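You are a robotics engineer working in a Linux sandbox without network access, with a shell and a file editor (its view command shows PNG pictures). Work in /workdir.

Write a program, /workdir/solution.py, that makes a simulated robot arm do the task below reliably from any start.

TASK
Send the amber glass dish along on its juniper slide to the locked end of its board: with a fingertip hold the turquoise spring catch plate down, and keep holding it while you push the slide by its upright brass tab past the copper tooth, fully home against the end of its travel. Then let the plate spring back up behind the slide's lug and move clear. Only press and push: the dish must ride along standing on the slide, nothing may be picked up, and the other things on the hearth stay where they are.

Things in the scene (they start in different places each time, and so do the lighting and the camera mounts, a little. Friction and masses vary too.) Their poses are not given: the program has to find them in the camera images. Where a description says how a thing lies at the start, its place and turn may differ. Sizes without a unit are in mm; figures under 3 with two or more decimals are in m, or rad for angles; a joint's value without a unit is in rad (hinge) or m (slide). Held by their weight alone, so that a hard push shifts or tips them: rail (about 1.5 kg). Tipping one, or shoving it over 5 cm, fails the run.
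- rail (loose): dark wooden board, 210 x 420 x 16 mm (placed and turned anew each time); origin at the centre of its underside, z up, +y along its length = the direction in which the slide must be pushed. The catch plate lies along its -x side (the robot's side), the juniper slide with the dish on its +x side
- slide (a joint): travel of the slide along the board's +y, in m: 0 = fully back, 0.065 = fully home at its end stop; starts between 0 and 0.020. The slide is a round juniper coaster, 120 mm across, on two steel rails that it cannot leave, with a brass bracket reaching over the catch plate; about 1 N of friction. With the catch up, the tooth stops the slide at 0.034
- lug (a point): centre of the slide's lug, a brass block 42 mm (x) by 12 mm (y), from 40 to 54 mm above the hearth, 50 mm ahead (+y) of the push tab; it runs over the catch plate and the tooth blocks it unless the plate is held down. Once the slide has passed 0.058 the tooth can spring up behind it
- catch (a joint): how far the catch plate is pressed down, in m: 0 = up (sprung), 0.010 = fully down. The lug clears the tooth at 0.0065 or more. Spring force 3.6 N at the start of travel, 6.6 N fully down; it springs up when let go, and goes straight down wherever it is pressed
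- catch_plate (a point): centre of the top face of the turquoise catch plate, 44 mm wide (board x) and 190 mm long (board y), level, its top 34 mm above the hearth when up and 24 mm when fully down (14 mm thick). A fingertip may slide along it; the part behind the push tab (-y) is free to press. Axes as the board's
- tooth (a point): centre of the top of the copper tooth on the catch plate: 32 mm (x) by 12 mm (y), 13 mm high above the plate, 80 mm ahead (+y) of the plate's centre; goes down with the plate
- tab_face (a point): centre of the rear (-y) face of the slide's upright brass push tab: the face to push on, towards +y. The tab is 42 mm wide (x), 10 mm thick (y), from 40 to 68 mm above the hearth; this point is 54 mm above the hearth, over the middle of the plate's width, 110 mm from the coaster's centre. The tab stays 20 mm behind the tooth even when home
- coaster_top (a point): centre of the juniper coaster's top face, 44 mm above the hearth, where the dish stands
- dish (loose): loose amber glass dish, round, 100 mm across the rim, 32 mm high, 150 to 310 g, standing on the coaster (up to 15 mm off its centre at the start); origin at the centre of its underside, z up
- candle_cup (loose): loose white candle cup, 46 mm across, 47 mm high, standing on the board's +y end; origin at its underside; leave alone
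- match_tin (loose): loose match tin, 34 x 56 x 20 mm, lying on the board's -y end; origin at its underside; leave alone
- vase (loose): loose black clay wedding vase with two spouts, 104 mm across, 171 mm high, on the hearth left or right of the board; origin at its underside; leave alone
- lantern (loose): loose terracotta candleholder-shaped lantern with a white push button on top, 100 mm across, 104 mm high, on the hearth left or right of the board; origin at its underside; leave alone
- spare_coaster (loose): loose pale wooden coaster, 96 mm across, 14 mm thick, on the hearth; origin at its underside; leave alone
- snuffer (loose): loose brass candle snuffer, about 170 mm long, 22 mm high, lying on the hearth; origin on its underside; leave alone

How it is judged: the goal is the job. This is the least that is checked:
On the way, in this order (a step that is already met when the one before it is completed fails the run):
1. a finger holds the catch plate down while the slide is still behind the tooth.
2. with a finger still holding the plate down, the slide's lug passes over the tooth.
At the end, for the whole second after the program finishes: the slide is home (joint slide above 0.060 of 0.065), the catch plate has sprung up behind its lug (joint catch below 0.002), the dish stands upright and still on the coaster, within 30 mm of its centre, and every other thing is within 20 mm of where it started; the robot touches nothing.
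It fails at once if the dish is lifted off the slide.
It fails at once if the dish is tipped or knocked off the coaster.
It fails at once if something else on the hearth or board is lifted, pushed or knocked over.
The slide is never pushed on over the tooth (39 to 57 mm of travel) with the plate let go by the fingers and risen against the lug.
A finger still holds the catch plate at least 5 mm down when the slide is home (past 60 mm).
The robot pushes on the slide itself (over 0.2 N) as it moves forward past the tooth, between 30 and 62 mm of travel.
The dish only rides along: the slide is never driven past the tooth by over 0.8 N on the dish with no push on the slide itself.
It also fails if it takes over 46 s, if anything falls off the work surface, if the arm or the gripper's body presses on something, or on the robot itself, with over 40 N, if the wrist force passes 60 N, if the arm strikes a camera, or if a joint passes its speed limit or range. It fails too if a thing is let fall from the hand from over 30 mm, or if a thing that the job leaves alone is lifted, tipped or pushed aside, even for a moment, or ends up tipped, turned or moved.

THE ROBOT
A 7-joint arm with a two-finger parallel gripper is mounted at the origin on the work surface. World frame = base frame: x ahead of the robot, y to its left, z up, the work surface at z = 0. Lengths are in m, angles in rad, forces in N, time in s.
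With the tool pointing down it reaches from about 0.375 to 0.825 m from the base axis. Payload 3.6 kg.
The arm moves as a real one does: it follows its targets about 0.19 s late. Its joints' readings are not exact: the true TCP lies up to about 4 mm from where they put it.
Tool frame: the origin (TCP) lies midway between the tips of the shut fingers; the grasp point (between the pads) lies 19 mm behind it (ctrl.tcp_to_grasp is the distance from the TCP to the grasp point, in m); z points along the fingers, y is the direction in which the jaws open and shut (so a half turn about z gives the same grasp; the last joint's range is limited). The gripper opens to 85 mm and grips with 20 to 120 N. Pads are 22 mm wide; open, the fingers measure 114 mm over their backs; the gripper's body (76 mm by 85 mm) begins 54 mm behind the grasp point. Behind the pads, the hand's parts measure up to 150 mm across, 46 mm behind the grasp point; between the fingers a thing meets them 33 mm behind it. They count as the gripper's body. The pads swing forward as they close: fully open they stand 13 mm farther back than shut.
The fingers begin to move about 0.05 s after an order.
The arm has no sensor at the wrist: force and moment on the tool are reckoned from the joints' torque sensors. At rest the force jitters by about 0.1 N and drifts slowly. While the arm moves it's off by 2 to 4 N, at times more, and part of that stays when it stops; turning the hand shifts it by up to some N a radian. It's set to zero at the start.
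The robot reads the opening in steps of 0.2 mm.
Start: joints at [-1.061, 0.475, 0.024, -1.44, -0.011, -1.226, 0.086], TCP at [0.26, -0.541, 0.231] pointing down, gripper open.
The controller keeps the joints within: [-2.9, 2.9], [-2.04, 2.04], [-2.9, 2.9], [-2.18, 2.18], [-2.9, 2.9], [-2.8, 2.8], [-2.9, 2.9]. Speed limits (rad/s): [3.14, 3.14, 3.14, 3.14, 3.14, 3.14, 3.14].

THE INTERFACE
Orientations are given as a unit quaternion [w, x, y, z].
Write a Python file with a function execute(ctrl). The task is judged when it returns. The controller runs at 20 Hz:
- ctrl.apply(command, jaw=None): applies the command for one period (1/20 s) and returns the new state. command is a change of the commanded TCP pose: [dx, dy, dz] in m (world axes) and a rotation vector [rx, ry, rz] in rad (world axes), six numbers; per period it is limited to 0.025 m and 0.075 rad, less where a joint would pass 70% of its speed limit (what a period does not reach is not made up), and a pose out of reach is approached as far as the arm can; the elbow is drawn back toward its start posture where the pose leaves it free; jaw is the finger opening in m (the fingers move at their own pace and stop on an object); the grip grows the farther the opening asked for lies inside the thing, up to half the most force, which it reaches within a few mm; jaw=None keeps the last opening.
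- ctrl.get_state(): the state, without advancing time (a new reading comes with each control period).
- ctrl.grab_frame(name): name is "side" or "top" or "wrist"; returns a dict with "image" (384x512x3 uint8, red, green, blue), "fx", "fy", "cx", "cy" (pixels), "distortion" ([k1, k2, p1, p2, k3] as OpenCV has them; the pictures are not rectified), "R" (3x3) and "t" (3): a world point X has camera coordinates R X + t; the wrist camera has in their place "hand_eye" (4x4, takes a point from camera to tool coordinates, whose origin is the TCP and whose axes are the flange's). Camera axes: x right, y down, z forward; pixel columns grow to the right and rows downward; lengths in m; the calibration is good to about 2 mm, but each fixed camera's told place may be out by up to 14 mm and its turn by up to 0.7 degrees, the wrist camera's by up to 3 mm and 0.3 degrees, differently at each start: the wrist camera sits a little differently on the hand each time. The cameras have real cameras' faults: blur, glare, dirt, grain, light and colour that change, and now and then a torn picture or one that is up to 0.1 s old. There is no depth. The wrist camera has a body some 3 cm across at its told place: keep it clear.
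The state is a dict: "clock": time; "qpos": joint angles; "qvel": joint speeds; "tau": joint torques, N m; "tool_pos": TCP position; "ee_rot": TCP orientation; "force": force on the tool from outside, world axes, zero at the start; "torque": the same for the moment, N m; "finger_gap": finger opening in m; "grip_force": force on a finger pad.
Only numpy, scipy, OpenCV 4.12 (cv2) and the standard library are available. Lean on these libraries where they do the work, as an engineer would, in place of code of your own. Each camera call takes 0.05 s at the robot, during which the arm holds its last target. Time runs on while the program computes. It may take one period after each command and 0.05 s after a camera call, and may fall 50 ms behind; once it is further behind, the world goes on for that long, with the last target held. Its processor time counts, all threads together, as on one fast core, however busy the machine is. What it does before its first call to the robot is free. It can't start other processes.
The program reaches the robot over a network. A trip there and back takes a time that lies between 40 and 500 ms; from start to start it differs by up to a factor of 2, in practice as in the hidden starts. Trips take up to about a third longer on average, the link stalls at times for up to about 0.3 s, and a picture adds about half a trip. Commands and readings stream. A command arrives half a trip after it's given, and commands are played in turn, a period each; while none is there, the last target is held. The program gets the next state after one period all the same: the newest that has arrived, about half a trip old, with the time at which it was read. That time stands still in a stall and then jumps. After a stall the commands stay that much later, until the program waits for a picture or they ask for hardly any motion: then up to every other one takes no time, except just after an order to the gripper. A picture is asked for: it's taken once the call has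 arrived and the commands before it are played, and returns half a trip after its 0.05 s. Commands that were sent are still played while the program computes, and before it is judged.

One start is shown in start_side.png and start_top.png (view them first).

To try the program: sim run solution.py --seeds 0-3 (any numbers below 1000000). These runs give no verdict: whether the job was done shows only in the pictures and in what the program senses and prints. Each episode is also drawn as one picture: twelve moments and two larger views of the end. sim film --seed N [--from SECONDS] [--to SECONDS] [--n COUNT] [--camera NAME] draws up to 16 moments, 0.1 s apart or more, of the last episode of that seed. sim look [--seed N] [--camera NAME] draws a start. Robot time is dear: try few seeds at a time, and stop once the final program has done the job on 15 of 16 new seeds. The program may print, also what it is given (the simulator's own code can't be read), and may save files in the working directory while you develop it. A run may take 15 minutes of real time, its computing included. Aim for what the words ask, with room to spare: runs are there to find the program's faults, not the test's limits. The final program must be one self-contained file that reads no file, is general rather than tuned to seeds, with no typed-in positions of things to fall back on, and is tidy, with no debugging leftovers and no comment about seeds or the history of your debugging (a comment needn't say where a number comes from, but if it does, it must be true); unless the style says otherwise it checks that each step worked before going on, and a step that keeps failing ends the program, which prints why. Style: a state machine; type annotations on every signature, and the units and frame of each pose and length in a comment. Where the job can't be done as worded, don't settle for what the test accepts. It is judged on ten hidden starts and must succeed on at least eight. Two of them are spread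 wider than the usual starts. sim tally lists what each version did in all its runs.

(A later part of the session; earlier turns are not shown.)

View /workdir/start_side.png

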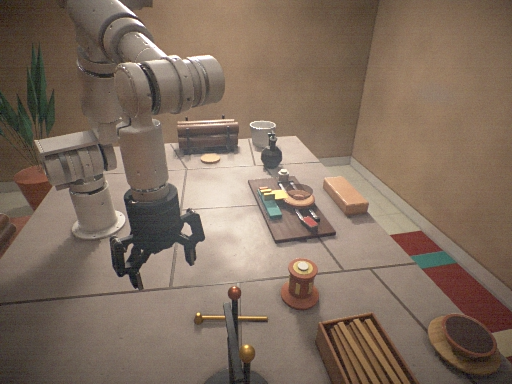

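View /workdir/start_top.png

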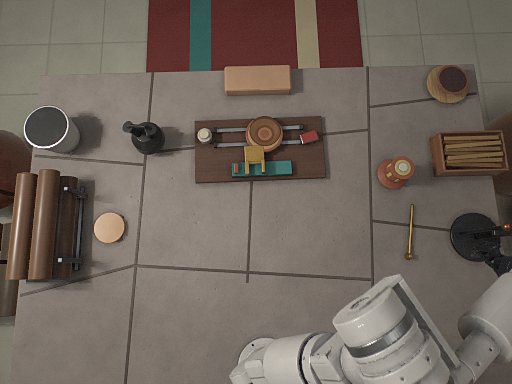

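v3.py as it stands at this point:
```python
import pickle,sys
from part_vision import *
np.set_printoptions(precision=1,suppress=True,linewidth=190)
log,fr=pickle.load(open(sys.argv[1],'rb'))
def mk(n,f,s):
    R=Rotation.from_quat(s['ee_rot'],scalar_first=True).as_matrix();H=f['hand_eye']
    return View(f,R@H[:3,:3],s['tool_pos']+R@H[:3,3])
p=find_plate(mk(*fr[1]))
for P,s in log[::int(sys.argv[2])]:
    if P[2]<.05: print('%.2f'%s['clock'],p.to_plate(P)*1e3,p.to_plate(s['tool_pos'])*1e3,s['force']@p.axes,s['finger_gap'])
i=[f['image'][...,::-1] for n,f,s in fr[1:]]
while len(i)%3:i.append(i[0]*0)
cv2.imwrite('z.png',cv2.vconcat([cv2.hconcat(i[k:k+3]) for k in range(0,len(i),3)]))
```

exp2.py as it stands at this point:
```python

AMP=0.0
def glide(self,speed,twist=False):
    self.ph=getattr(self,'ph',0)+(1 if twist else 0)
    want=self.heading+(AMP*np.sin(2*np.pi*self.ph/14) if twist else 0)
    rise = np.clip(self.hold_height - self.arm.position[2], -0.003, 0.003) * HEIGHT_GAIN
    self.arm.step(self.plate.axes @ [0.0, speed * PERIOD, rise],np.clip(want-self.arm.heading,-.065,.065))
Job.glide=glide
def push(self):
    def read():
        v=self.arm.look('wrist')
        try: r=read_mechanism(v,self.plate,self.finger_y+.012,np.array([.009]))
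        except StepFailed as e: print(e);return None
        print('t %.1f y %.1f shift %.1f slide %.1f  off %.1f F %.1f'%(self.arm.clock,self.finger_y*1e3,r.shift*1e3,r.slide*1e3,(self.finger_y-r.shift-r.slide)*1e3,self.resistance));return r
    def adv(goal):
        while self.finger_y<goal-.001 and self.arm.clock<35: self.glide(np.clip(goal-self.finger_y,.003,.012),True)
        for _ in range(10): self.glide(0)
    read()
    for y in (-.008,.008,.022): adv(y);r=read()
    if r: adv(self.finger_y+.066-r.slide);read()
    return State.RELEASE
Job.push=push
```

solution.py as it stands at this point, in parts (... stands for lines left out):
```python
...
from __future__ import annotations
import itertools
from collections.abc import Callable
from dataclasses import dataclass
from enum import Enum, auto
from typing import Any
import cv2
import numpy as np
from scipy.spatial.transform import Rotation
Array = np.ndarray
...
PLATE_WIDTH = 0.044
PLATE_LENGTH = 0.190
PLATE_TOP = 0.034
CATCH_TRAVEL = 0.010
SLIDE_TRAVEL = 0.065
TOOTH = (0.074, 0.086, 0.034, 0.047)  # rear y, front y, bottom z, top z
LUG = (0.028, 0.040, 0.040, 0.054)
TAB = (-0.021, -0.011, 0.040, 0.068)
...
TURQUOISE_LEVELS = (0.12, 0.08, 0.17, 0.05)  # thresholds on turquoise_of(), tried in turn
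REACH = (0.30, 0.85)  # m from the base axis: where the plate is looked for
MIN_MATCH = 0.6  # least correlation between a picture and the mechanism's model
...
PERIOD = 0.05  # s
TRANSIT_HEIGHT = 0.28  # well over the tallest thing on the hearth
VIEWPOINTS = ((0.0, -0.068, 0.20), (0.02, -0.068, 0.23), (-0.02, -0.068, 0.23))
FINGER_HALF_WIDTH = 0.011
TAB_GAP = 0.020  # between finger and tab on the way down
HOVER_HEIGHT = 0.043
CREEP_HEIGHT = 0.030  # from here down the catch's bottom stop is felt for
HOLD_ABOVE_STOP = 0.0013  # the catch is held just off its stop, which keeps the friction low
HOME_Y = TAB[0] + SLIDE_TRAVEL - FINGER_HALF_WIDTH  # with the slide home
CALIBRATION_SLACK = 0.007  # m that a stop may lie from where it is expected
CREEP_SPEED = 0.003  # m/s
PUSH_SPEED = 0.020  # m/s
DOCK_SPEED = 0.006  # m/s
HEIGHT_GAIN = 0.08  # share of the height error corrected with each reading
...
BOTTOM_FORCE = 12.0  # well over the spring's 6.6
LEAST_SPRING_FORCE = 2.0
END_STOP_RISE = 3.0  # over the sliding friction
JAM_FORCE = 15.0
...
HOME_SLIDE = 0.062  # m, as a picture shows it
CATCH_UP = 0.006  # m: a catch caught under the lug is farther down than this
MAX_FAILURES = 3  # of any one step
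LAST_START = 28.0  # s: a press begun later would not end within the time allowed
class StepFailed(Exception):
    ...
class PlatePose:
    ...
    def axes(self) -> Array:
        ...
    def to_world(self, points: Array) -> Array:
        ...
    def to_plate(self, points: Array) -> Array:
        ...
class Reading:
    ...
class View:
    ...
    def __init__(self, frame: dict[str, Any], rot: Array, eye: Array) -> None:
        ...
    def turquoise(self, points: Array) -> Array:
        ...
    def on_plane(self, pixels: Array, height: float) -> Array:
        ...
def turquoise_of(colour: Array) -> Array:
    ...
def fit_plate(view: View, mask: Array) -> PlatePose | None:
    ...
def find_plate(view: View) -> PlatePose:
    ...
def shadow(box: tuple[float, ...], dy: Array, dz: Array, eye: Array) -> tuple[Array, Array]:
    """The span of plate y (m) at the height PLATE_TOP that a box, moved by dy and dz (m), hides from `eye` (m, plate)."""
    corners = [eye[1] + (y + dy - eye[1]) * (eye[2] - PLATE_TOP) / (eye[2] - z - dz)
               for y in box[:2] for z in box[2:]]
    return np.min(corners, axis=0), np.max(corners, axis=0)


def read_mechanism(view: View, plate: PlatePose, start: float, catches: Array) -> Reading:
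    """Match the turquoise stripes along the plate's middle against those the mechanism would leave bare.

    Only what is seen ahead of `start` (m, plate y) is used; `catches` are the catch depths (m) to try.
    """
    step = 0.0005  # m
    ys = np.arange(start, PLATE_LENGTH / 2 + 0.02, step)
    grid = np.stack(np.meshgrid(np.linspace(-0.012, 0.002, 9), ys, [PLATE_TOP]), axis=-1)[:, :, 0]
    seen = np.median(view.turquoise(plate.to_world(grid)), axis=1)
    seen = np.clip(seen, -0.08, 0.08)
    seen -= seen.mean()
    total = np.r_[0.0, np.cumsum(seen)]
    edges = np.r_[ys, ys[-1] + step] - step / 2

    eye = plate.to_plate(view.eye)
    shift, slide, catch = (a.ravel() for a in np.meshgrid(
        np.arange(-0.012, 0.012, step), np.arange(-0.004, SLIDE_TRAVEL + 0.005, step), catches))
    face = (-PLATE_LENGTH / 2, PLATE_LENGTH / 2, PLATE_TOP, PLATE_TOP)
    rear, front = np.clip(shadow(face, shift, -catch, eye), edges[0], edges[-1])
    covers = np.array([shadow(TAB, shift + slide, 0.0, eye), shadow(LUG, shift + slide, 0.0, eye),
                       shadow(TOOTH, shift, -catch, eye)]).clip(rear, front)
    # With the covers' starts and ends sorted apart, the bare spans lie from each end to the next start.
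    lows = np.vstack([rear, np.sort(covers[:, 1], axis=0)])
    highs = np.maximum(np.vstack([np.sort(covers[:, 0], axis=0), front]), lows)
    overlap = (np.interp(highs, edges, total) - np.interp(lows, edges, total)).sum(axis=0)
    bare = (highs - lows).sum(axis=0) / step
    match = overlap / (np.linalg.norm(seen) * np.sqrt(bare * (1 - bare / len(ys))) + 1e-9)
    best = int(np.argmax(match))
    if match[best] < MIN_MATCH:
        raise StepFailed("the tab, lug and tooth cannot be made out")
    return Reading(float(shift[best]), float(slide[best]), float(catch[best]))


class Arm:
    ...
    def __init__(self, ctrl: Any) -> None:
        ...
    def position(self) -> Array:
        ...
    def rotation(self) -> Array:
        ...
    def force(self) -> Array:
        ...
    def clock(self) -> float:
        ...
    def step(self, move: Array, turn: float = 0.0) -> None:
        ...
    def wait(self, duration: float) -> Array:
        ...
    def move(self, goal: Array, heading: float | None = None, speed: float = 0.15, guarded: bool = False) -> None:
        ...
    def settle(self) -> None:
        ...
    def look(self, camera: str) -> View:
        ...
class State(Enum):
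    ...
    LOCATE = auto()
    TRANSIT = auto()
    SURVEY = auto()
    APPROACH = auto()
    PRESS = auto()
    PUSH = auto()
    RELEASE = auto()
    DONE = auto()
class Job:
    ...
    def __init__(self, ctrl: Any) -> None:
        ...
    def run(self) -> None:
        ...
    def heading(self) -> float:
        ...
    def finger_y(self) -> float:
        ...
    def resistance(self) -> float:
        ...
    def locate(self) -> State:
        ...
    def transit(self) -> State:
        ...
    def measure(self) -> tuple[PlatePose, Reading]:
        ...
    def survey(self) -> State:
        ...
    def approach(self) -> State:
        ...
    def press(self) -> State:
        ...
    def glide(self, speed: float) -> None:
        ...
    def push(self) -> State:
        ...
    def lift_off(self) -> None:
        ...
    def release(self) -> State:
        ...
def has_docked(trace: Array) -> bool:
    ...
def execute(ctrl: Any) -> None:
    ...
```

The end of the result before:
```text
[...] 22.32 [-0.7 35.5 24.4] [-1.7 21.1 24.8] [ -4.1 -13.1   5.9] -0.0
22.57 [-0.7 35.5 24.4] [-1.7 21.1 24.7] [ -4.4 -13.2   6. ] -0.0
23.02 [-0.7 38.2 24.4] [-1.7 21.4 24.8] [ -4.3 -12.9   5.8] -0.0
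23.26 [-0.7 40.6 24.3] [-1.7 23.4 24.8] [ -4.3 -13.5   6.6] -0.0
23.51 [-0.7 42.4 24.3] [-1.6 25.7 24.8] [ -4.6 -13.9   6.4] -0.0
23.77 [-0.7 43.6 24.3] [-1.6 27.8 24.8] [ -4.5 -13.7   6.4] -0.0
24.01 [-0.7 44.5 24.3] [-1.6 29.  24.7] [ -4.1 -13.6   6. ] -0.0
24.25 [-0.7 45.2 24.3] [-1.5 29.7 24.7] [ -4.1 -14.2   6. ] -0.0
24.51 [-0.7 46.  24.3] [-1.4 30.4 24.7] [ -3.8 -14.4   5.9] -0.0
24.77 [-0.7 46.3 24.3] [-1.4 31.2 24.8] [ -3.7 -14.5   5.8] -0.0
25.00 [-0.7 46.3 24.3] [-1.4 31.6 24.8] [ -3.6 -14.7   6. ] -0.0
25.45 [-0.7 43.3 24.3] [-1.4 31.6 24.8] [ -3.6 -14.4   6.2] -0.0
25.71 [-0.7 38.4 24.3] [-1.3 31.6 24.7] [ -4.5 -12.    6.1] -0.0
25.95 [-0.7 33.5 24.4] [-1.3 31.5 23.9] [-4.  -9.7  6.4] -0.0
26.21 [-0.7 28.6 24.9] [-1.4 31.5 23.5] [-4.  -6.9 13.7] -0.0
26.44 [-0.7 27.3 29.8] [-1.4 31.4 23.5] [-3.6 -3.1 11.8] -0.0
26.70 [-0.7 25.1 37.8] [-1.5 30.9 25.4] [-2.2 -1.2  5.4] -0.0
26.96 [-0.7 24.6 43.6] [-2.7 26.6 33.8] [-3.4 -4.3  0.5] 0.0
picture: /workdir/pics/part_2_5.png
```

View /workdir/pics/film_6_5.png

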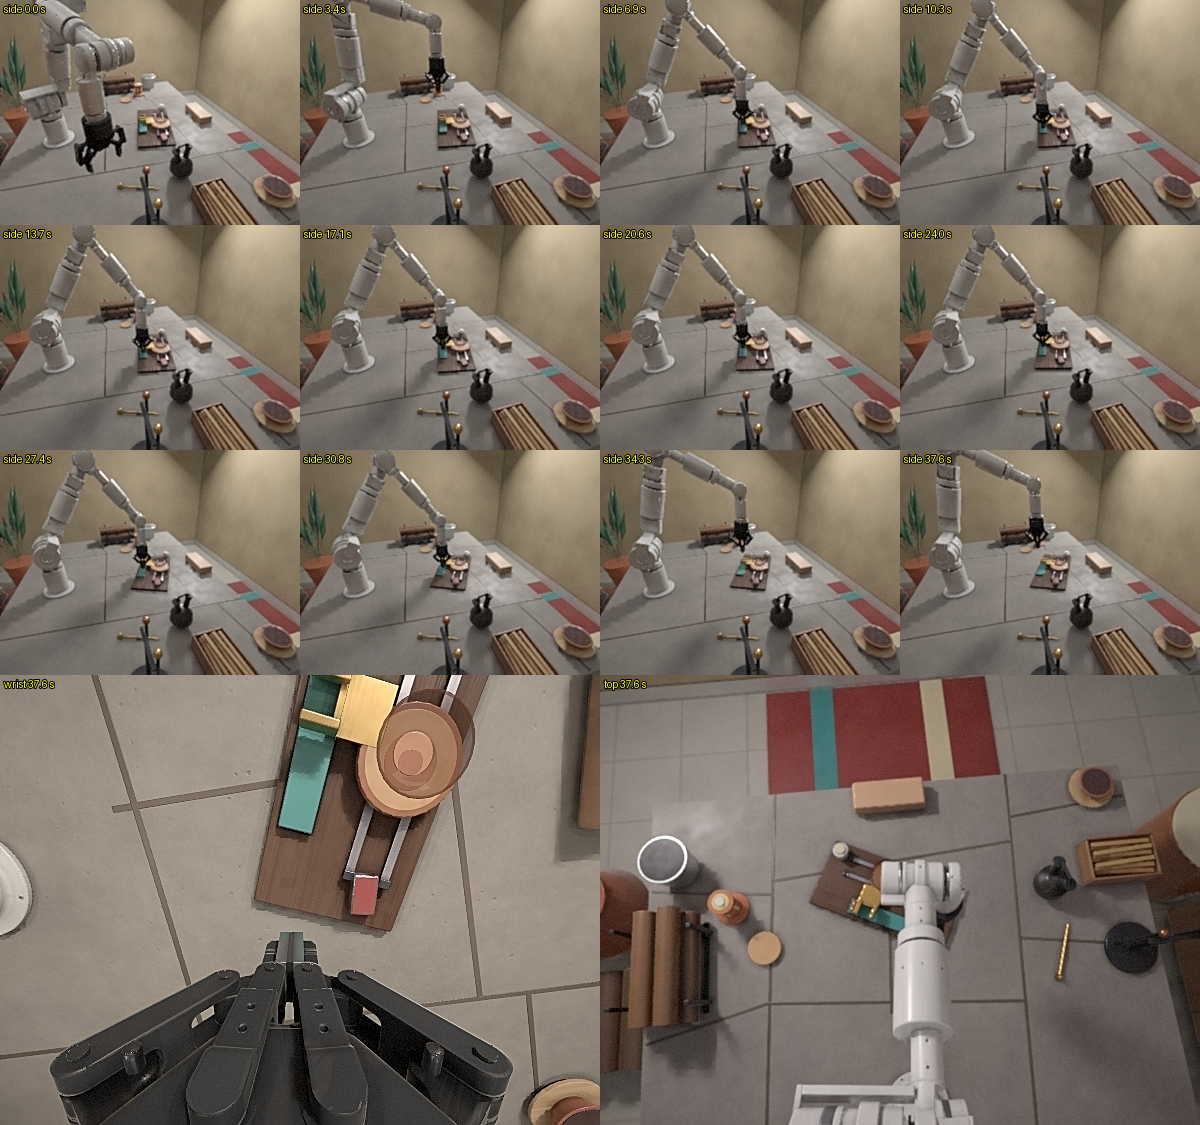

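```bash
cd /workdir; cat > exp2.py <<'E'

def glide(self,speed,wig=False):
    self.ph=getattr(self,'ph',0)+(1 if wig else 0)
    jaw=.002+.014*(1-abs((self.ph%10)/5-1)) if wig else .002
    rise = np.clip(self.hold_height - self.arm.position[2], -0.003, 0.003) * HEIGHT_GAIN
    mv=self.plate.axes @ [0.0, speed * PERIOD, rise];a=self.arm
    a.target=a.target+mv;a.state=a.ctrl.apply([*mv,0,0,0],jaw=jaw)
Job.glide=glide
def push(self):
    def read():
        v=self.arm.look('wrist')
        try: r=read_mechanism(v,self.plate,self.finger_y+.012,np.array([.009]))
        except StepFailed as e: print(e);return None
        print('t %.1f y %.1f shift %.1f slide %.1f  off %.1f F %.1f'%(self.arm.clock,self.finger_y*1e3,r.shift*1e3,r.slide*1e3,(self.finger_y-r.shift-r.slide)*1e3,self.resistance));return r
    def adv(goal):
        while self.finger_y<goal-.001 and self.arm.clock<30: self.glide(np.clip(goal-self.finger_y,.004,.010),True)
        for _ in range(8): self.glide(0)
    for y in (-.010,.031): adv(y);r=read()
    return State.RELEASE
Job.push=push
LAST_START=15
E
cat solution.py exp2.py logger.py > dev.py; sim run dev.py --seeds 5; python3 an.py 1; python3 v3.py data/run_532014.pkl 1 | sed -n '100,330p' | awk 'NR<60 || NR%3==0' | cut -c1-100;  python3 v3.py data/run_532014.pkl 3 | tail -n 60
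```

View /workdir/z.png

```text
seed 5: ran (28.34 s)
  peaks (forces smoothed over 0.04 s; joint_speed as a share of its limit): {'wrist_N': 17.73, 'joint_speed': 0.25}
  printed:
    t 17.6 y -9.6 shift 0.0 slide 28.0  off -37.6 F 3.5
    t 23.0 y 31.0 shift 1.5 slide 7.0  off 22.5 F 3.4
    Done: the slide is home (65.2 mm by the camera) and the catch is up.
    data/run_532014.pkl
seed 5 drawn, picture: /workdir/pics/film_8_5.png
1 run
data/run_532014.pkl T 26.6417 q7 -1.4744266469256302
    [499.3 -25.1   0. ] [0. 0.] yaw -12.9 shift 0.0 slide 1.0 catch 0
    [499.1 -25.6   0. ] [-0.1 -0.6] yaw -13.0 shift 0.0 slide 1.0 catch 0
    no turquoise shape of the catch plate's size is in view
    no turquoise shape of the catch plate's size is in view
    [502.5 -22.2   0. ] [2.5 3.5] yaw -13.7 shift 1.0 slide 66.0 catch -2
    [502.3 -22.4   0. ] [2.3 3.2] yaw -14.1 shift 1.0 slide 64.5 catch 0
    bottom 23.5 peakFz 19.4  z-bottom over tooth..home 0.8..1.6  x -4.8..-1.6  yend 30.4 slideF 3.8 endF 5.5
11.57 [ -0.2 -51.6  24.8] [ -1.3 -52.3  23.4] [ 3.2 -3.9 14.9] 0.0
11.62 [ -0.2 -51.6  24.8] [ -1.3 -52.3  23.5] [ 4.3 -4.  11.7] 0.0
11.68 [ -0.2 -51.6  24.8] [ -1.3 -52.3  23.6] [ 5.1 -4.1  9.3] 0.0
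11.71 [ -0.2 -51.6  24.8] [ -1.4 -52.3  23.6] [ 5.4 -3.9  7.9] 0.0
11.77 [ -0.2 -51.6  24.8] [ -1.4 -52.3  23.7] [ 5.6 -3.8  6.7] 0.0
11.82 [ -0.2 -51.6  24.8] [ -1.4 -52.3  23.8] [ 5.6 -4.   6.6] 0.0
11.87 [ -0.2 -51.6  24.8] [ -1.4 -52.3  23.8] [ 5.6 -4.   6.7] 0.0
11.93 [ -0.2 -51.6  24.8] [ -1.4 -52.3  23.9] [ 5.7 -3.9  6.5] 0.0
11.96 [ -0.2 -51.1  24.9] [ -1.4 -52.3  23.9] [ 5.7 -3.9  6.4] 0.0
12.03 [ -0.2 -50.6  25. ] [ -1.4 -52.3  24. ] [ 5.6 -3.9  6.4] 0.0
12.07 [ -0.1 -50.1  25. ] [ -1.4 -52.3  24. ] [ 5.6 -3.9  6.4] 0.0
12.11 [ -0.1 -49.6  25.1] [ -1.4 -52.3  24. ] [ 5.7 -3.9  6.4] 0.0
12.18 [ -0.1 -49.1  25.2] [ -1.4 -52.3  24.1] [ 4.7 -4.1  6.6] 0.000459
12.22 [ -0.1 -48.6  25.2] [ -2.8 -52.3  24. ] [ 2.1 -3.2  6.4] 0.004437
12.27 [ -0.1 -48.1  25.3] [ -4.1 -52.3  24. ] [ 0.5 -4.9  6.7] 0.007497
12.32 [ -0.1 -47.6  25.3] [ -5.  -52.2  24. ] [-2.1 -4.9  6.5] 0.010863000000000001
12.38 [ -0.1 -47.1  25.4] [ -5.4 -52.1  24. ] [-4.1 -5.   6.6] 0.013617
12.43 [ -0.1 -46.6  25.5] [ -5.3 -52.   24. ] [-0.1 -5.3  5. ] 0.015300000000000001
12.47 [ -0.1 -46.1  25.5] [ -4.1 -52.   24.2] [ 1.4 -4.1  5.9] 0.012699
12.51 [ -0.1 -45.6  25.6] [ -3.1 -51.9  24.3] [ 3.2 -5.6  5.2] 0.01071
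12.56 [ -0.1 -45.1  25.6] [ -1.9 -52.   24.7] [ 3.7 -5.3  6.2] 0.007956
12.61 [ -0.1 -44.6  25.6] [ -2.  -51.6  24.7] [ 2.6 -6.3  5.9] 0.0050490000000000005
12.68 [ -0.1 -44.1  25.6] [ -2.1 -51.2  24.8] [ 1.9 -6.9  6.4] 0.002754
12.72 [ -0.1 -43.6  25.6] [ -2.8 -51.1  24.8] [ 1.5 -7.1  6.1] 0.00459
12.77 [ -0.1 -43.1  25.6] [ -4.1 -51.   24.8] [-1.1 -8.4  6.2] 0.007497
12.82 [ -0.1 -42.6  25.6] [ -4.8 -50.5  24.8] [-2.8 -7.9  6.8] 0.010863000000000001
12.87 [ -0.1 -42.1  25.6] [ -5.1 -49.8  24.7] [-2.7 -8.2  6.4] 0.013005000000000001
12.92 [ -0.1 -41.6  25.7] [ -5.4 -49.   24.7] [-3.  -8.3  6.3] 0.015759000000000002
12.97 [ -0.1 -41.1  25.7] [ -4.3 -49.1  25.1] [ 1.7 -6.7  6.2] 0.013311
13.01 [ -0.1 -40.6  25.6] [ -3.  -49.   25.1] [ 1.8 -8.7  5.9] 0.01071
13.07 [ -0.1 -40.1  25.6] [ -2.4 -48.3  25.4] [ 3.4 -6.9  5.5] 0.007191
13.12 [ -0.1 -39.6  25.6] [ -2.3 -47.6  25.4] [ 2.2 -8.5  5.5] 0.004896
13.17 [ -0.1 -39.1  25.5] [ -2.3 -46.9  25.4] [ 2.4 -8.4  5.3] 0.0021420000000000002
13.22 [ -0.1 -38.6  25.5] [ -3.2 -46.7  25.4] [ 2.1 -9.2  5.2] 0.004743
13.28 [ -0.1 -38.1  25.4] [ -4.4 -46.5  25.4] [-1.  -8.4  5.5] 0.007956
13.32 [ -0.1 -37.6  25.4] [ -4.6 -45.6  25.4] [-1.2 -8.4  5.5] 0.010863000000000001
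13.38 [ -0.1 -37.1  25.3] [ -4.9 -44.7  25.3] [-1.8 -8.7  5.4] 0.013617
13.42 [ -0.1 -36.6  25.3] [ -5.2 -44.   25.2] [-2.1 -9.1  4.8] 0.015759000000000002
13.47 [ -0.1 -36.1  25.3] [ -4.1 -44.1  25.7] [ 2.1 -7.7  5. ] 0.013311
13.52 [ -0.1 -35.6  25.2] [ -2.8 -43.9  25.7] [ 1.9 -9.   4.3] 0.010557
13.56 [ -0.1 -35.1  25.1] [ -2.3 -43.3  25.9] [ 2.5 -8.5  4.4] 0.007803
13.62 [ -0.1 -34.6  25. ] [ -2.3 -42.4  25.8] [ 3.  -7.2  4.4] 0.004437
13.68 [ -0.1 -34.1  25. ] [ -2.4 -41.8  25.7] [ 2.1 -8.   4.9] 0.002754
13.72 [ -0.1 -33.6  24.9] [ -3.4 -41.6  25.6] [ 2.9 -8.2  4.5] 0.005202
13.77 [ -0.1 -33.1  24.8] [ -4.3 -41.5  25.5] [-1.9 -9.1  4.4] 0.007497
13.82 [ -0.1 -32.6  24.8] [ -4.6 -40.7  25.3] [-1.4 -8.8  4.4] 0.010251
13.86 [ -0.1 -32.1  24.7] [ -4.9 -39.8  25.1] [-1.1 -9.2  4.4] 0.012852
13.91 [ -0.1 -31.6  24.7] [ -5.1 -39.1  24.9] [-1.8 -9.2  5.1] 0.015759000000000002
13.97 [ -0.1 -31.1  24.7] [ -4.  -39.1  25.2] [ 2.5 -7.5  5.6] 0.013311
14.02 [ -0.1 -30.6  24.7] [ -2.7 -38.9  25.2] [ 3.2 -8.7  5.9] 0.010557
14.07 [ -0.1 -30.1  24.6] [ -2.3 -38.1  25.3] [ 3.7 -7.8  5.7] 0.007191
14.12 [ -0.1 -29.6  24.6] [ -2.2 -37.4  25.2] [ 3.4 -7.2  5.6] 0.004437
14.17 [ -0.1 -29.1  24.6] [ -2.3 -36.9  25.2] [ 3.2 -8.6  5.6] 0.0021420000000000002
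14.22 [ -0.1 -28.6  24.5] [ -3.1 -36.7  25.1] [ 2.6 -9.6  6. ] 0.00459
14.27 [ -0.1 -28.1  24.5] [ -4.3 -36.6  24.9] [-1.9 -9.7  5.7] 0.007497
14.32 [ -0.1 -27.6  24.5] [ -4.5 -36.1  24.8] [-1.7 -9.4  5.3] 0.010251
14.37 [ -0.1 -27.1  24.5] [ -4.6 -35.5  24.6] [-2.  -9.4  5.2] 0.013005000000000001
14.42 [ -0.1 -26.6  24.5] [ -4.8 -34.9  24.5] [-1.9 -9.6  5.3] 0.015759000000000002
14.47 [ -0.1 -26.1  24.6] [ -3.6 -34.9  24.9] [ 0.9 -9.   5.2] 0.012699
14.53 [ -0.1 -25.6  24.6] [ -2.4 -34.8  25. ] [ 3.2 -7.8  4.8] 0.009945
14.67 [ -0.1 -24.1  24.5] [ -2.3 -32.5  24.9] [ 2.1 -9.2  4.7] 0.0021420000000000002
14.82 [ -0.1 -22.6  24.5] [ -4.5 -31.7  24.6] [-2.6 -9.5  5.7] 0.010251
14.95 [ -0.1 -21.1  24.6] [ -3.9 -30.2  24.6] [ 2.  -9.2  6.6] 0.013617
15.12 [ -0.1 -19.6  24.6] [ -2.3 -28.5  25. ] [ 1.2 -8.6  5.8] 0.004437
15.26 [ -0.1 -18.1  24.5] [ -4.3 -27.3  24.7] [-3.8 -9.3  5.9] 0.007344
15.42 [ -0.1 -16.6  24.6] [ -4.8 -25.3  24.4] [-3.2 -8.9  5.6] 0.015759000000000002
15.55 [ -0.1 -15.1  24.6] [ -2.2 -24.8  25. ] [ 1.7 -8.5  5.8] 0.008109
15.72 [ -0.1 -13.6  24.5] [ -3.1 -22.3  24.9] [  1.4 -10.    5.4] 0.00459
15.88 [ -0.1 -12.1  24.6] [ -4.6 -20.9  24.5] [-3.4 -8.4  6.3] 0.013617
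16.02 [ -0.1 -10.6  24.6] [ -2.4 -20.2  24.9] [ 0.5 -8.8  5.4] 0.010557
16.17 [-0.1 -9.3 24.6] [ -2.2 -17.9  25. ] [  1.3 -10.    5.3] 0.0021420000000000002
16.32 [-0.1 -8.3 24.6] [ -4.4 -16.8  24.6] [ -2.3 -10.3   5.3] 0.010251
16.48 [-0.1 -7.5 24.6] [ -3.5 -15.3  24.8] [ 1.6 -9.6  5.4] 0.012699
16.62 [-0.1 -6.8 24.6] [ -2.1 -13.7  25. ] [ 3.4 -7.5  5.1] 0.004437
16.77 [-0.1 -6.2 24.6] [ -4.1 -12.7  24.8] [-1.3 -9.1  6.5] 0.007956
16.92 [-0.1 -5.6 24.6] [ -4.9 -11.1  24.4] [-2.7 -9.4  6.9] 0.015759000000000002
17.06 [-0.1 -5.6 24.7] [ -1.9 -10.9  25. ] [ 2.3 -8.7  6.5] 0.007956
17.22 [-0.1 -5.6 24.6] [ -2.  -10.2  24.9] [ 2.1 -8.7  6.3] 0.001989
17.66 [-0.1 -5.1 24.6] [ -2.  -10.2  25. ] [ 2.4 -8.7  6. ] 0.001989
17.80 [-0.1 -3.6 24.6] [ -3.  -10.1  25. ] [ 1.9 -8.3  5.7] 0.004743
17.96 [-0.1 -2.1 24.6] [-4.7 -8.9 24.4] [-2.9 -8.6  5.4] 0.013617
18.11 [-0.1 -0.6 24.6] [-2.4 -8.3 24.8] [ 2.5 -8.9  4.6] 0.009945
18.25 [-0.1  0.9 24.6] [-2.  -6.4 25. ] [ 2.1 -9.6  5. ] 0.0021420000000000002
18.40 [-0.1  2.4 24.6] [-4.3 -5.5 24.6] [ -2.6 -10.    6.3] 0.010251
18.56 [-0.1  3.9 24.7] [-3.5 -4.1 24.8] [ 0.9 -8.8  6.1] 0.012699
18.70 [-0.1  5.4 24.6] [-2.  -2.7 25.1] [ 1.9 -9.1  6. ] 0.004896
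18.86 [-0.1  6.9 24.6] [-4.  -1.2 24.8] [-1.8 -8.5  6.1] 0.007956
19.01 [-0.   8.4 24.6] [-4.7  0.7 24.4] [-0.6 -8.6  5.3] 0.015300000000000001
19.16 [-0.   9.9 24.6] [-1.9  1.4 25.1] [ 1.5 -8.   6.1] 0.007191
19.31 [-0.  11.4 24.6] [-3.1  3.5 25. ] [ 2.9 -8.6  6.1] 0.005202
19.45 [-0.  12.9 24.6] [-4.5  5.  24.5] [-1.7 -9.2  6.4] 0.013005000000000001
19.60 [-0.  14.4 24.7] [-2.4  5.7 24.9] [ 2.8 -9.1  6.6] 0.010557
19.76 [-0.  15.9 24.6] [-2.   8.1 25.1] [ 3.8 -8.1  7.1] 0.002754
19.91 [-0.  17.4 24.6] [-4.2  9.4 24.6] [-1.1 -9.1  7.2] 0.010863000000000001
20.05 [-0.  18.9 24.7] [-3.7 10.6 24.7] [ 3.  -8.9  6.8] 0.013311
20.21 [-0.  20.4 24.6] [-1.9 12.2 25.1] [ 2.2 -7.5  6.5] 0.004437
20.35 [-0.  21.9 24.6] [-3.9 13.5 24.8] [-2.5 -9.9  6.3] 0.007497
20.50 [-0.  23.4 24.6] [-4.8 15.6 24.3] [-1.8 -9.6  6.3] 0.015759000000000002
20.66 [-0.  24.9 24.7] [-1.8 16.2 25.1] [ 2.6 -8.1  6. ] 0.007191
20.81 [-0.  26.4 24.6] [-3.  18.2 25. ] [ 3.5 -9.   5.9] 0.005202
20.93 [-0.  27.9 24.6] [-4.4 19.7 24.5] [-1.7 -9.6  6.5] 0.012699
21.11 [-0.  29.4 24.7] [-2.2 20.5 25. ] [ 2.2 -8.9  6.3] 0.009945
21.26 [-0.  30.8 24.6] [-1.9 22.7 25. ] [ 4.1 -9.2  6.7] 0.002754
21.40 [-0.  31.9 24.6] [-4.1 23.9 24.6] [-0.6 -9.9  6.6] 0.010251
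21.55 [-0.  32.8 24.7] [-3.7 25.3 24.7] [  4.8 -10.4   6.2] 0.013311
21.71 [-0.  33.5 24.6] [-1.8 26.6 25. ] [ 3.8 -8.   5.4] 0.004437
21.83 [-0.  34.1 24.6] [-3.8 27.3 24.9] [-0.7 -9.5  5.5] 0.007191
22.00 [-0.  34.7 24.6] [-4.8 28.7 24.4] [-2.  -8.6  6.2] 0.015759000000000002
22.15 [-0.  35.3 24.7] [-1.6 28.7 25. ] [ 3.9 -7.9  6. ] 0.007803
22.31 [-0.  35.9 24.6] [-2.7 28.8 25. ] [ 4.1 -7.8  5.7] 0.005202
22.46 [ 0.  36.5 24.6] [-4.3 29.7 24.6] [-2.2 -9.7  7.2] 0.013617
22.60 [ 0.  36.5 24.6] [-2.2 30.3 24.9] [ 2.  -8.5  6.2] 0.010557
22.75 [ 0.  36.5 24.6] [-1.7 30.4 25. ] [ 2.4 -8.7  5.8] 0.001989
23.02 [ 0.  36.  24.5] [-1.7 30.4 25. ] [ 2.6 -8.6  5.7] 0.001989
23.23 [-0.  34.5 24.5] [-1.7 30.4 25. ] [ 2.5 -8.6  5.7] 0.001989
23.38 [-0.  33.  24.4] [-1.7 30.4 25. ] [ 2.5 -8.7  5.9] 0.001989
23.53 [-0.  31.5 24.4] [-1.6 30.4 25. ] [ 1.6 -7.1  6.5] 0.001989
15.42 [ -0.1 -16.6  24.6] [ -4.8 -25.3  24.4] [-3.2 -8.9  5.6] 0.015759000000000002
15.55 [ -0.1 -15.1  24.6] [ -2.2 -24.8  25. ] [ 1.7 -8.5  5.8] 0.008109
15.72 [ -0.1 -13.6  24.5] [ -3.1 -22.3  24.9] [  1.4 -10.    5.4] 0.00459
15.88 [ -0.1 -12.1  24.6] [ -4.6 -20.9  24.5] [-3.4 -8.4  6.3] 0.013617
16.02 [ -0.1 -10.6  24.6] [ -2.4 -20.2  24.9] [ 0.5 -8.8  5.4] 0.010557
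16.17 [-0.1 -9.3 24.6] [ -2.2 -17.9  25. ] [  1.3 -10.    5.3] 0.0021420000000000002
16.32 [-0.1 -8.3 24.6] [ -4.4 -16.8  24.6] [ -2.3 -10.3   5.3] 0.010251
16.48 [-0.1 -7.5 24.6] [ -3.5 -15.3  24.8] [ 1.6 -9.6  5.4] 0.012699
16.62 [-0.1 -6.8 24.6] [ -2.1 -13.7  25. ] [ 3.4 -7.5  5.1] 0.004437
16.77 [-0.1 -6.2 24.6] [ -4.1 -12.7  24.8] [-1.3 -9.1  6.5] 0.007956
16.92 [-0.1 -5.6 24.6] [ -4.9 -11.1  24.4] [-2.7 -9.4  6.9] 0.015759000000000002
17.06 [-0.1 -5.6 24.7] [ -1.9 -10.9  25. ] [ 2.3 -8.7  6.5] 0.007956
17.22 [-0.1 -5.6 24.6] [ -2.  -10.2  24.9] [ 2.1 -8.7  6.3] 0.001989
17.66 [-0.1 -5.1 24.6] [ -2.  -10.2  25. ] [ 2.4 -8.7  6. ] 0.001989
17.80 [-0.1 -3.6 24.6] [ -3.  -10.1  25. ] [ 1.9 -8.3  5.7] 0.004743
17.96 [-0.1 -2.1 24.6] [-4.7 -8.9 24.4] [-2.9 -8.6  5.4] 0.013617
18.11 [-0.1 -0.6 24.6] [-2.4 -8.3 24.8] [ 2.5 -8.9  4.6] 0.009945
18.25 [-0.1  0.9 24.6] [-2.  -6.4 25. ] [ 2.1 -9.6  5. ] 0.0021420000000000002
18.40 [-0.1  2.4 24.6] [-4.3 -5.5 24.6] [ -2.6 -10.    6.3] 0.010251
18.56 [-0.1  3.9 24.7] [-3.5 -4.1 24.8] [ 0.9 -8.8  6.1] 0.012699
18.70 [-0.1  5.4 24.6] [-2.  -2.7 25.1] [ 1.9 -9.1  6. ] 0.004896
18.86 [-0.1  6.9 24.6] [-4.  -1.2 24.8] [-1.8 -8.5  6.1] 0.007956
19.01 [-0.   8.4 24.6] [-4.7  0.7 24.4] [-0.6 -8.6  5.3] 0.015300000000000001
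19.16 [-0.   9.9 24.6] [-1.9  1.4 25.1] [ 1.5 -8.   6.1] 0.007191
19.31 [-0.  11.4 24.6] [-3.1  3.5 25. ] [ 2.9 -8.6  6.1] 0.005202
19.45 [-0.  12.9 24.6] [-4.5  5.  24.5] [-1.7 -9.2  6.4] 0.013005000000000001
19.60 [-0.  14.4 24.7] [-2.4  5.7 24.9] [ 2.8 -9.1  6.6] 0.010557
19.76 [-0.  15.9 24.6] [-2.   8.1 25.1] [ 3.8 -8.1  7.1] 0.002754
19.91 [-0.  17.4 24.6] [-4.2  9.4 24.6] [-1.1 -9.1  7.2] 0.010863000000000001
20.05 [-0.  18.9 24.7] [-3.7 10.6 24.7] [ 3.  -8.9  6.8] 0.013311
20.21 [-0.  20.4 24.6] [-1.9 12.2 25.1] [ 2.2 -7.5  6.5] 0.004437
20.35 [-0.  21.9 24.6] [-3.9 13.5 24.8] [-2.5 -9.9  6.3] 0.007497
20.50 [-0.  23.4 24.6] [-4.8 15.6 24.3] [-1.8 -9.6  6.3] 0.015759000000000002
20.66 [-0.  24.9 24.7] [-1.8 16.2 25.1] [ 2.6 -8.1  6. ] 0.007191
20.81 [-0.  26.4 24.6] [-3.  18.2 25. ] [ 3.5 -9.   5.9] 0.005202
20.93 [-0.  27.9 24.6] [-4.4 19.7 24.5] [-1.7 -9.6  6.5] 0.012699
21.11 [-0.  29.4 24.7] [-2.2 20.5 25. ] [ 2.2 -8.9  6.3] 0.009945
21.26 [-0.  30.8 24.6] [-1.9 22.7 25. ] [ 4.1 -9.2  6.7] 0.002754
21.40 [-0.  31.9 24.6] [-4.1 23.9 24.6] [-0.6 -9.9  6.6] 0.010251
21.55 [-0.  32.8 24.7] [-3.7 25.3 24.7] [  4.8 -10.4   6.2] 0.013311
21.71 [-0.  33.5 24.6] [-1.8 26.6 25. ] [ 3.8 -8.   5.4] 0.004437
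21.83 [-0.  34.1 24.6] [-3.8 27.3 24.9] [-0.7 -9.5  5.5] 0.007191
22.00 [-0.  34.7 24.6] [-4.8 28.7 24.4] [-2.  -8.6  6.2] 0.015759000000000002
22.15 [-0.  35.3 24.7] [-1.6 28.7 25. ] [ 3.9 -7.9  6. ] 0.007803
22.31 [-0.  35.9 24.6] [-2.7 28.8 25. ] [ 4.1 -7.8  5.7] 0.005202
22.46 [ 0.  36.5 24.6] [-4.3 29.7 24.6] [-2.2 -9.7  7.2] 0.013617
22.60 [ 0.  36.5 24.6] [-2.2 30.3 24.9] [ 2.  -8.5  6.2] 0.010557
22.75 [ 0.  36.5 24.6] [-1.7 30.4 25. ] [ 2.4 -8.7  5.8] 0.001989
23.02 [ 0.  36.  24.5] [-1.7 30.4 25. ] [ 2.6 -8.6  5.7] 0.001989
23.23 [-0.  34.5 24.5] [-1.7 30.4 25. ] [ 2.5 -8.6  5.7] 0.001989
23.38 [-0.  33.  24.4] [-1.7 30.4 25. ] [ 2.5 -8.7  5.9] 0.001989
23.53 [-0.  31.5 24.4] [-1.6 30.4 25. ] [ 1.6 -7.1  6.5] 0.001989
23.68 [-0.  30.  24.4] [-1.6 30.4 24.8] [ 1.4 -6.6  6.6] 0.001989
23.83 [-0.  28.4 24.4] [-1.6 30.4 24.7] [ 1.  -4.8  6.4] 0.001989
23.98 [-0.  27.4 24.7] [-1.6 30.3 24.7] [ 0.8 -4.8  6.1] 0.001989
24.12 [-0.  26.5 27.8] [-1.3 30.3 24.6] [ 2.  -6.3  6. ] 0.000459
24.29 [-0.  25.2 32.8] [-1.3 30.2 24.5] [ 1.4 -4.2  6.3] 0.0
24.44 [-0.  24.  37.4] [-1.7 29.8 26.8] [ 3.8 -2.   4.5] 0.0
24.58 [-0.  23.4 39.4] [-2.9 27.6 31.5] [ 1.8 -1.7  2.1] 0.0
24.73 [-0.  23.4 47.5] [-3.7 23.9 35.8] [ 1.1 -5.1 -0.7] 0.0
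```

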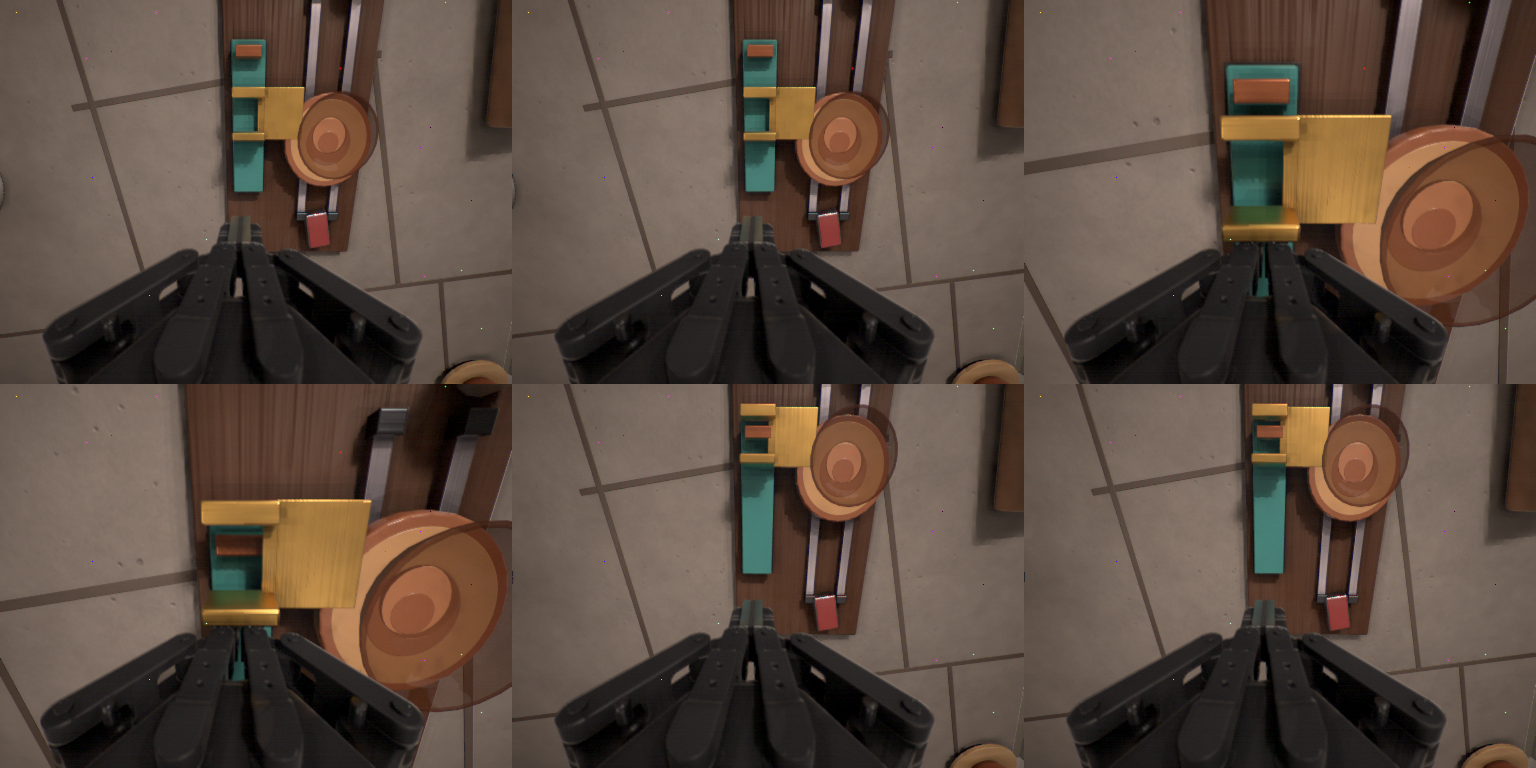

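```bash
cd /workdir; python3 - <<'E'
s=open('solution.py').read()
s=s.replace("def read_mechanism(view: View, plate: PlatePose, start: float, catches: Array) -> Reading:","def read_mechanism(view: View, plate: PlatePose, start: float, slides: tuple[float, float], catches: Array) -> Reading:")
s=s.replace("is used; `catches` are the catch depths (m) to try.","is used. The slide is sought within the\n    range `slides` (m of travel), the catch among the depths `catches` (m).")
s=s.replace("np.arange(-0.004, SLIDE_TRAVEL + 0.005, step), catches","np.arange(*slides, step), catches")
open('solution.py','w').write(s)
open('tmpsol.py','w').write(s.replace("    if match[best] <","    print('m%.2f'%match[best],end=' ')\n    if match[best] <"))
E
cat > t3.py <<'E'
import pickle,glob
from tmpsol import *
def mk(n,f,s):
    R=Rotation.from_quat(s['ee_rot'],scalar_first=True).as_matrix();H=f['hand_eye']
    return View(f,R@H[:3,:3],s['tool_pos']+R@H[:3,3])
for fn in glob.glob('data/run*'):
    log,fr=pickle.load(open(fn,'rb'));p=find_plate(mk(*fr[1]));print(fn)
    for x in fr[1:]:
        y=p.to_plate(x[2]['tool_pos'])
        if x[0]!='wrist' or y[2]>.03 or y[1]<-.02: continue
        e=y[1]+.036;print('  exp %.1f'%(e*1e3),end=' ')
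        for st in (.012,.03,.04):
            try: r=read_mechanism(mk(*x),p,y[1]+st,(e-.016,e+.006),np.array([.0085]));print('sh %.1f sl %.1f |'%(r.shift*1e3,r.slide*1e3),end=' ')
            except StepFailed: print('fail |',end=' ')
        print()
E
python3 t3.py
```

```text
data/run_687545.pkl
  exp 68.8 m0.88 sh -1.5 sl 65.3 | m0.89 sh -1.5 sl 65.8 | m0.89 sh -3.0 sl 67.3 | 
data/run_167391.pkl
data/run_802254.pkl
  exp 28.1 m0.80 sh -0.5 sl 28.1 | m0.97 sh 0.0 sl 27.6 | m0.97 sh 0.0 sl 27.6 | 
  exp 43.2 m0.80 sh 0.0 sl 42.2 | m0.98 sh 0.0 sl 42.7 | m0.98 sh 0.0 sl 42.7 | 
  exp 57.1 m0.82 sh -2.0 sl 55.6 | m0.99 sh -0.5 sl 55.6 | m0.98 sh -0.5 sl 55.6 | 
  exp 67.6 m0.87 sh 1.0 sl 56.6 | m0.96 sh 0.5 sl 66.1 | m0.91 sh 0.5 sl 66.1 | 
data/run_532014.pkl
  exp 25.8 m0.79 sh -0.5 sl 27.8 | m0.98 sh -0.5 sl 28.3 | m0.98 sh -0.5 sl 28.3 | 
  exp 66.4 m0.85 sh 2.5 sl 56.9 | m0.95 sh 2.0 sl 65.4 | m0.92 sh 2.0 sl 65.4 | 
data/run_838792.pkl
  exp 29.3 m0.87 sh -0.5 sl 29.8 | m0.97 sh -0.5 sl 29.8 | m0.97 sh -0.5 sl 29.8 | 
  exp 44.7 m0.90 sh 0.0 sl 43.7 | m0.99 sh 0.0 sl 44.2 | m0.99 sh 0.0 sl 44.2 | 
  exp 58.4 m0.94 sh -1.5 sl 55.9 | m1.00 sh -1.0 sl 55.9 | m0.99 sh -1.0 sl 55.9 | 
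  exp 68.8 m0.87 sh 2.5 sl 65.3 | m0.98 sh 2.5 sl 65.8 | m0.95 sh 2.5 sl 65.8 |
```

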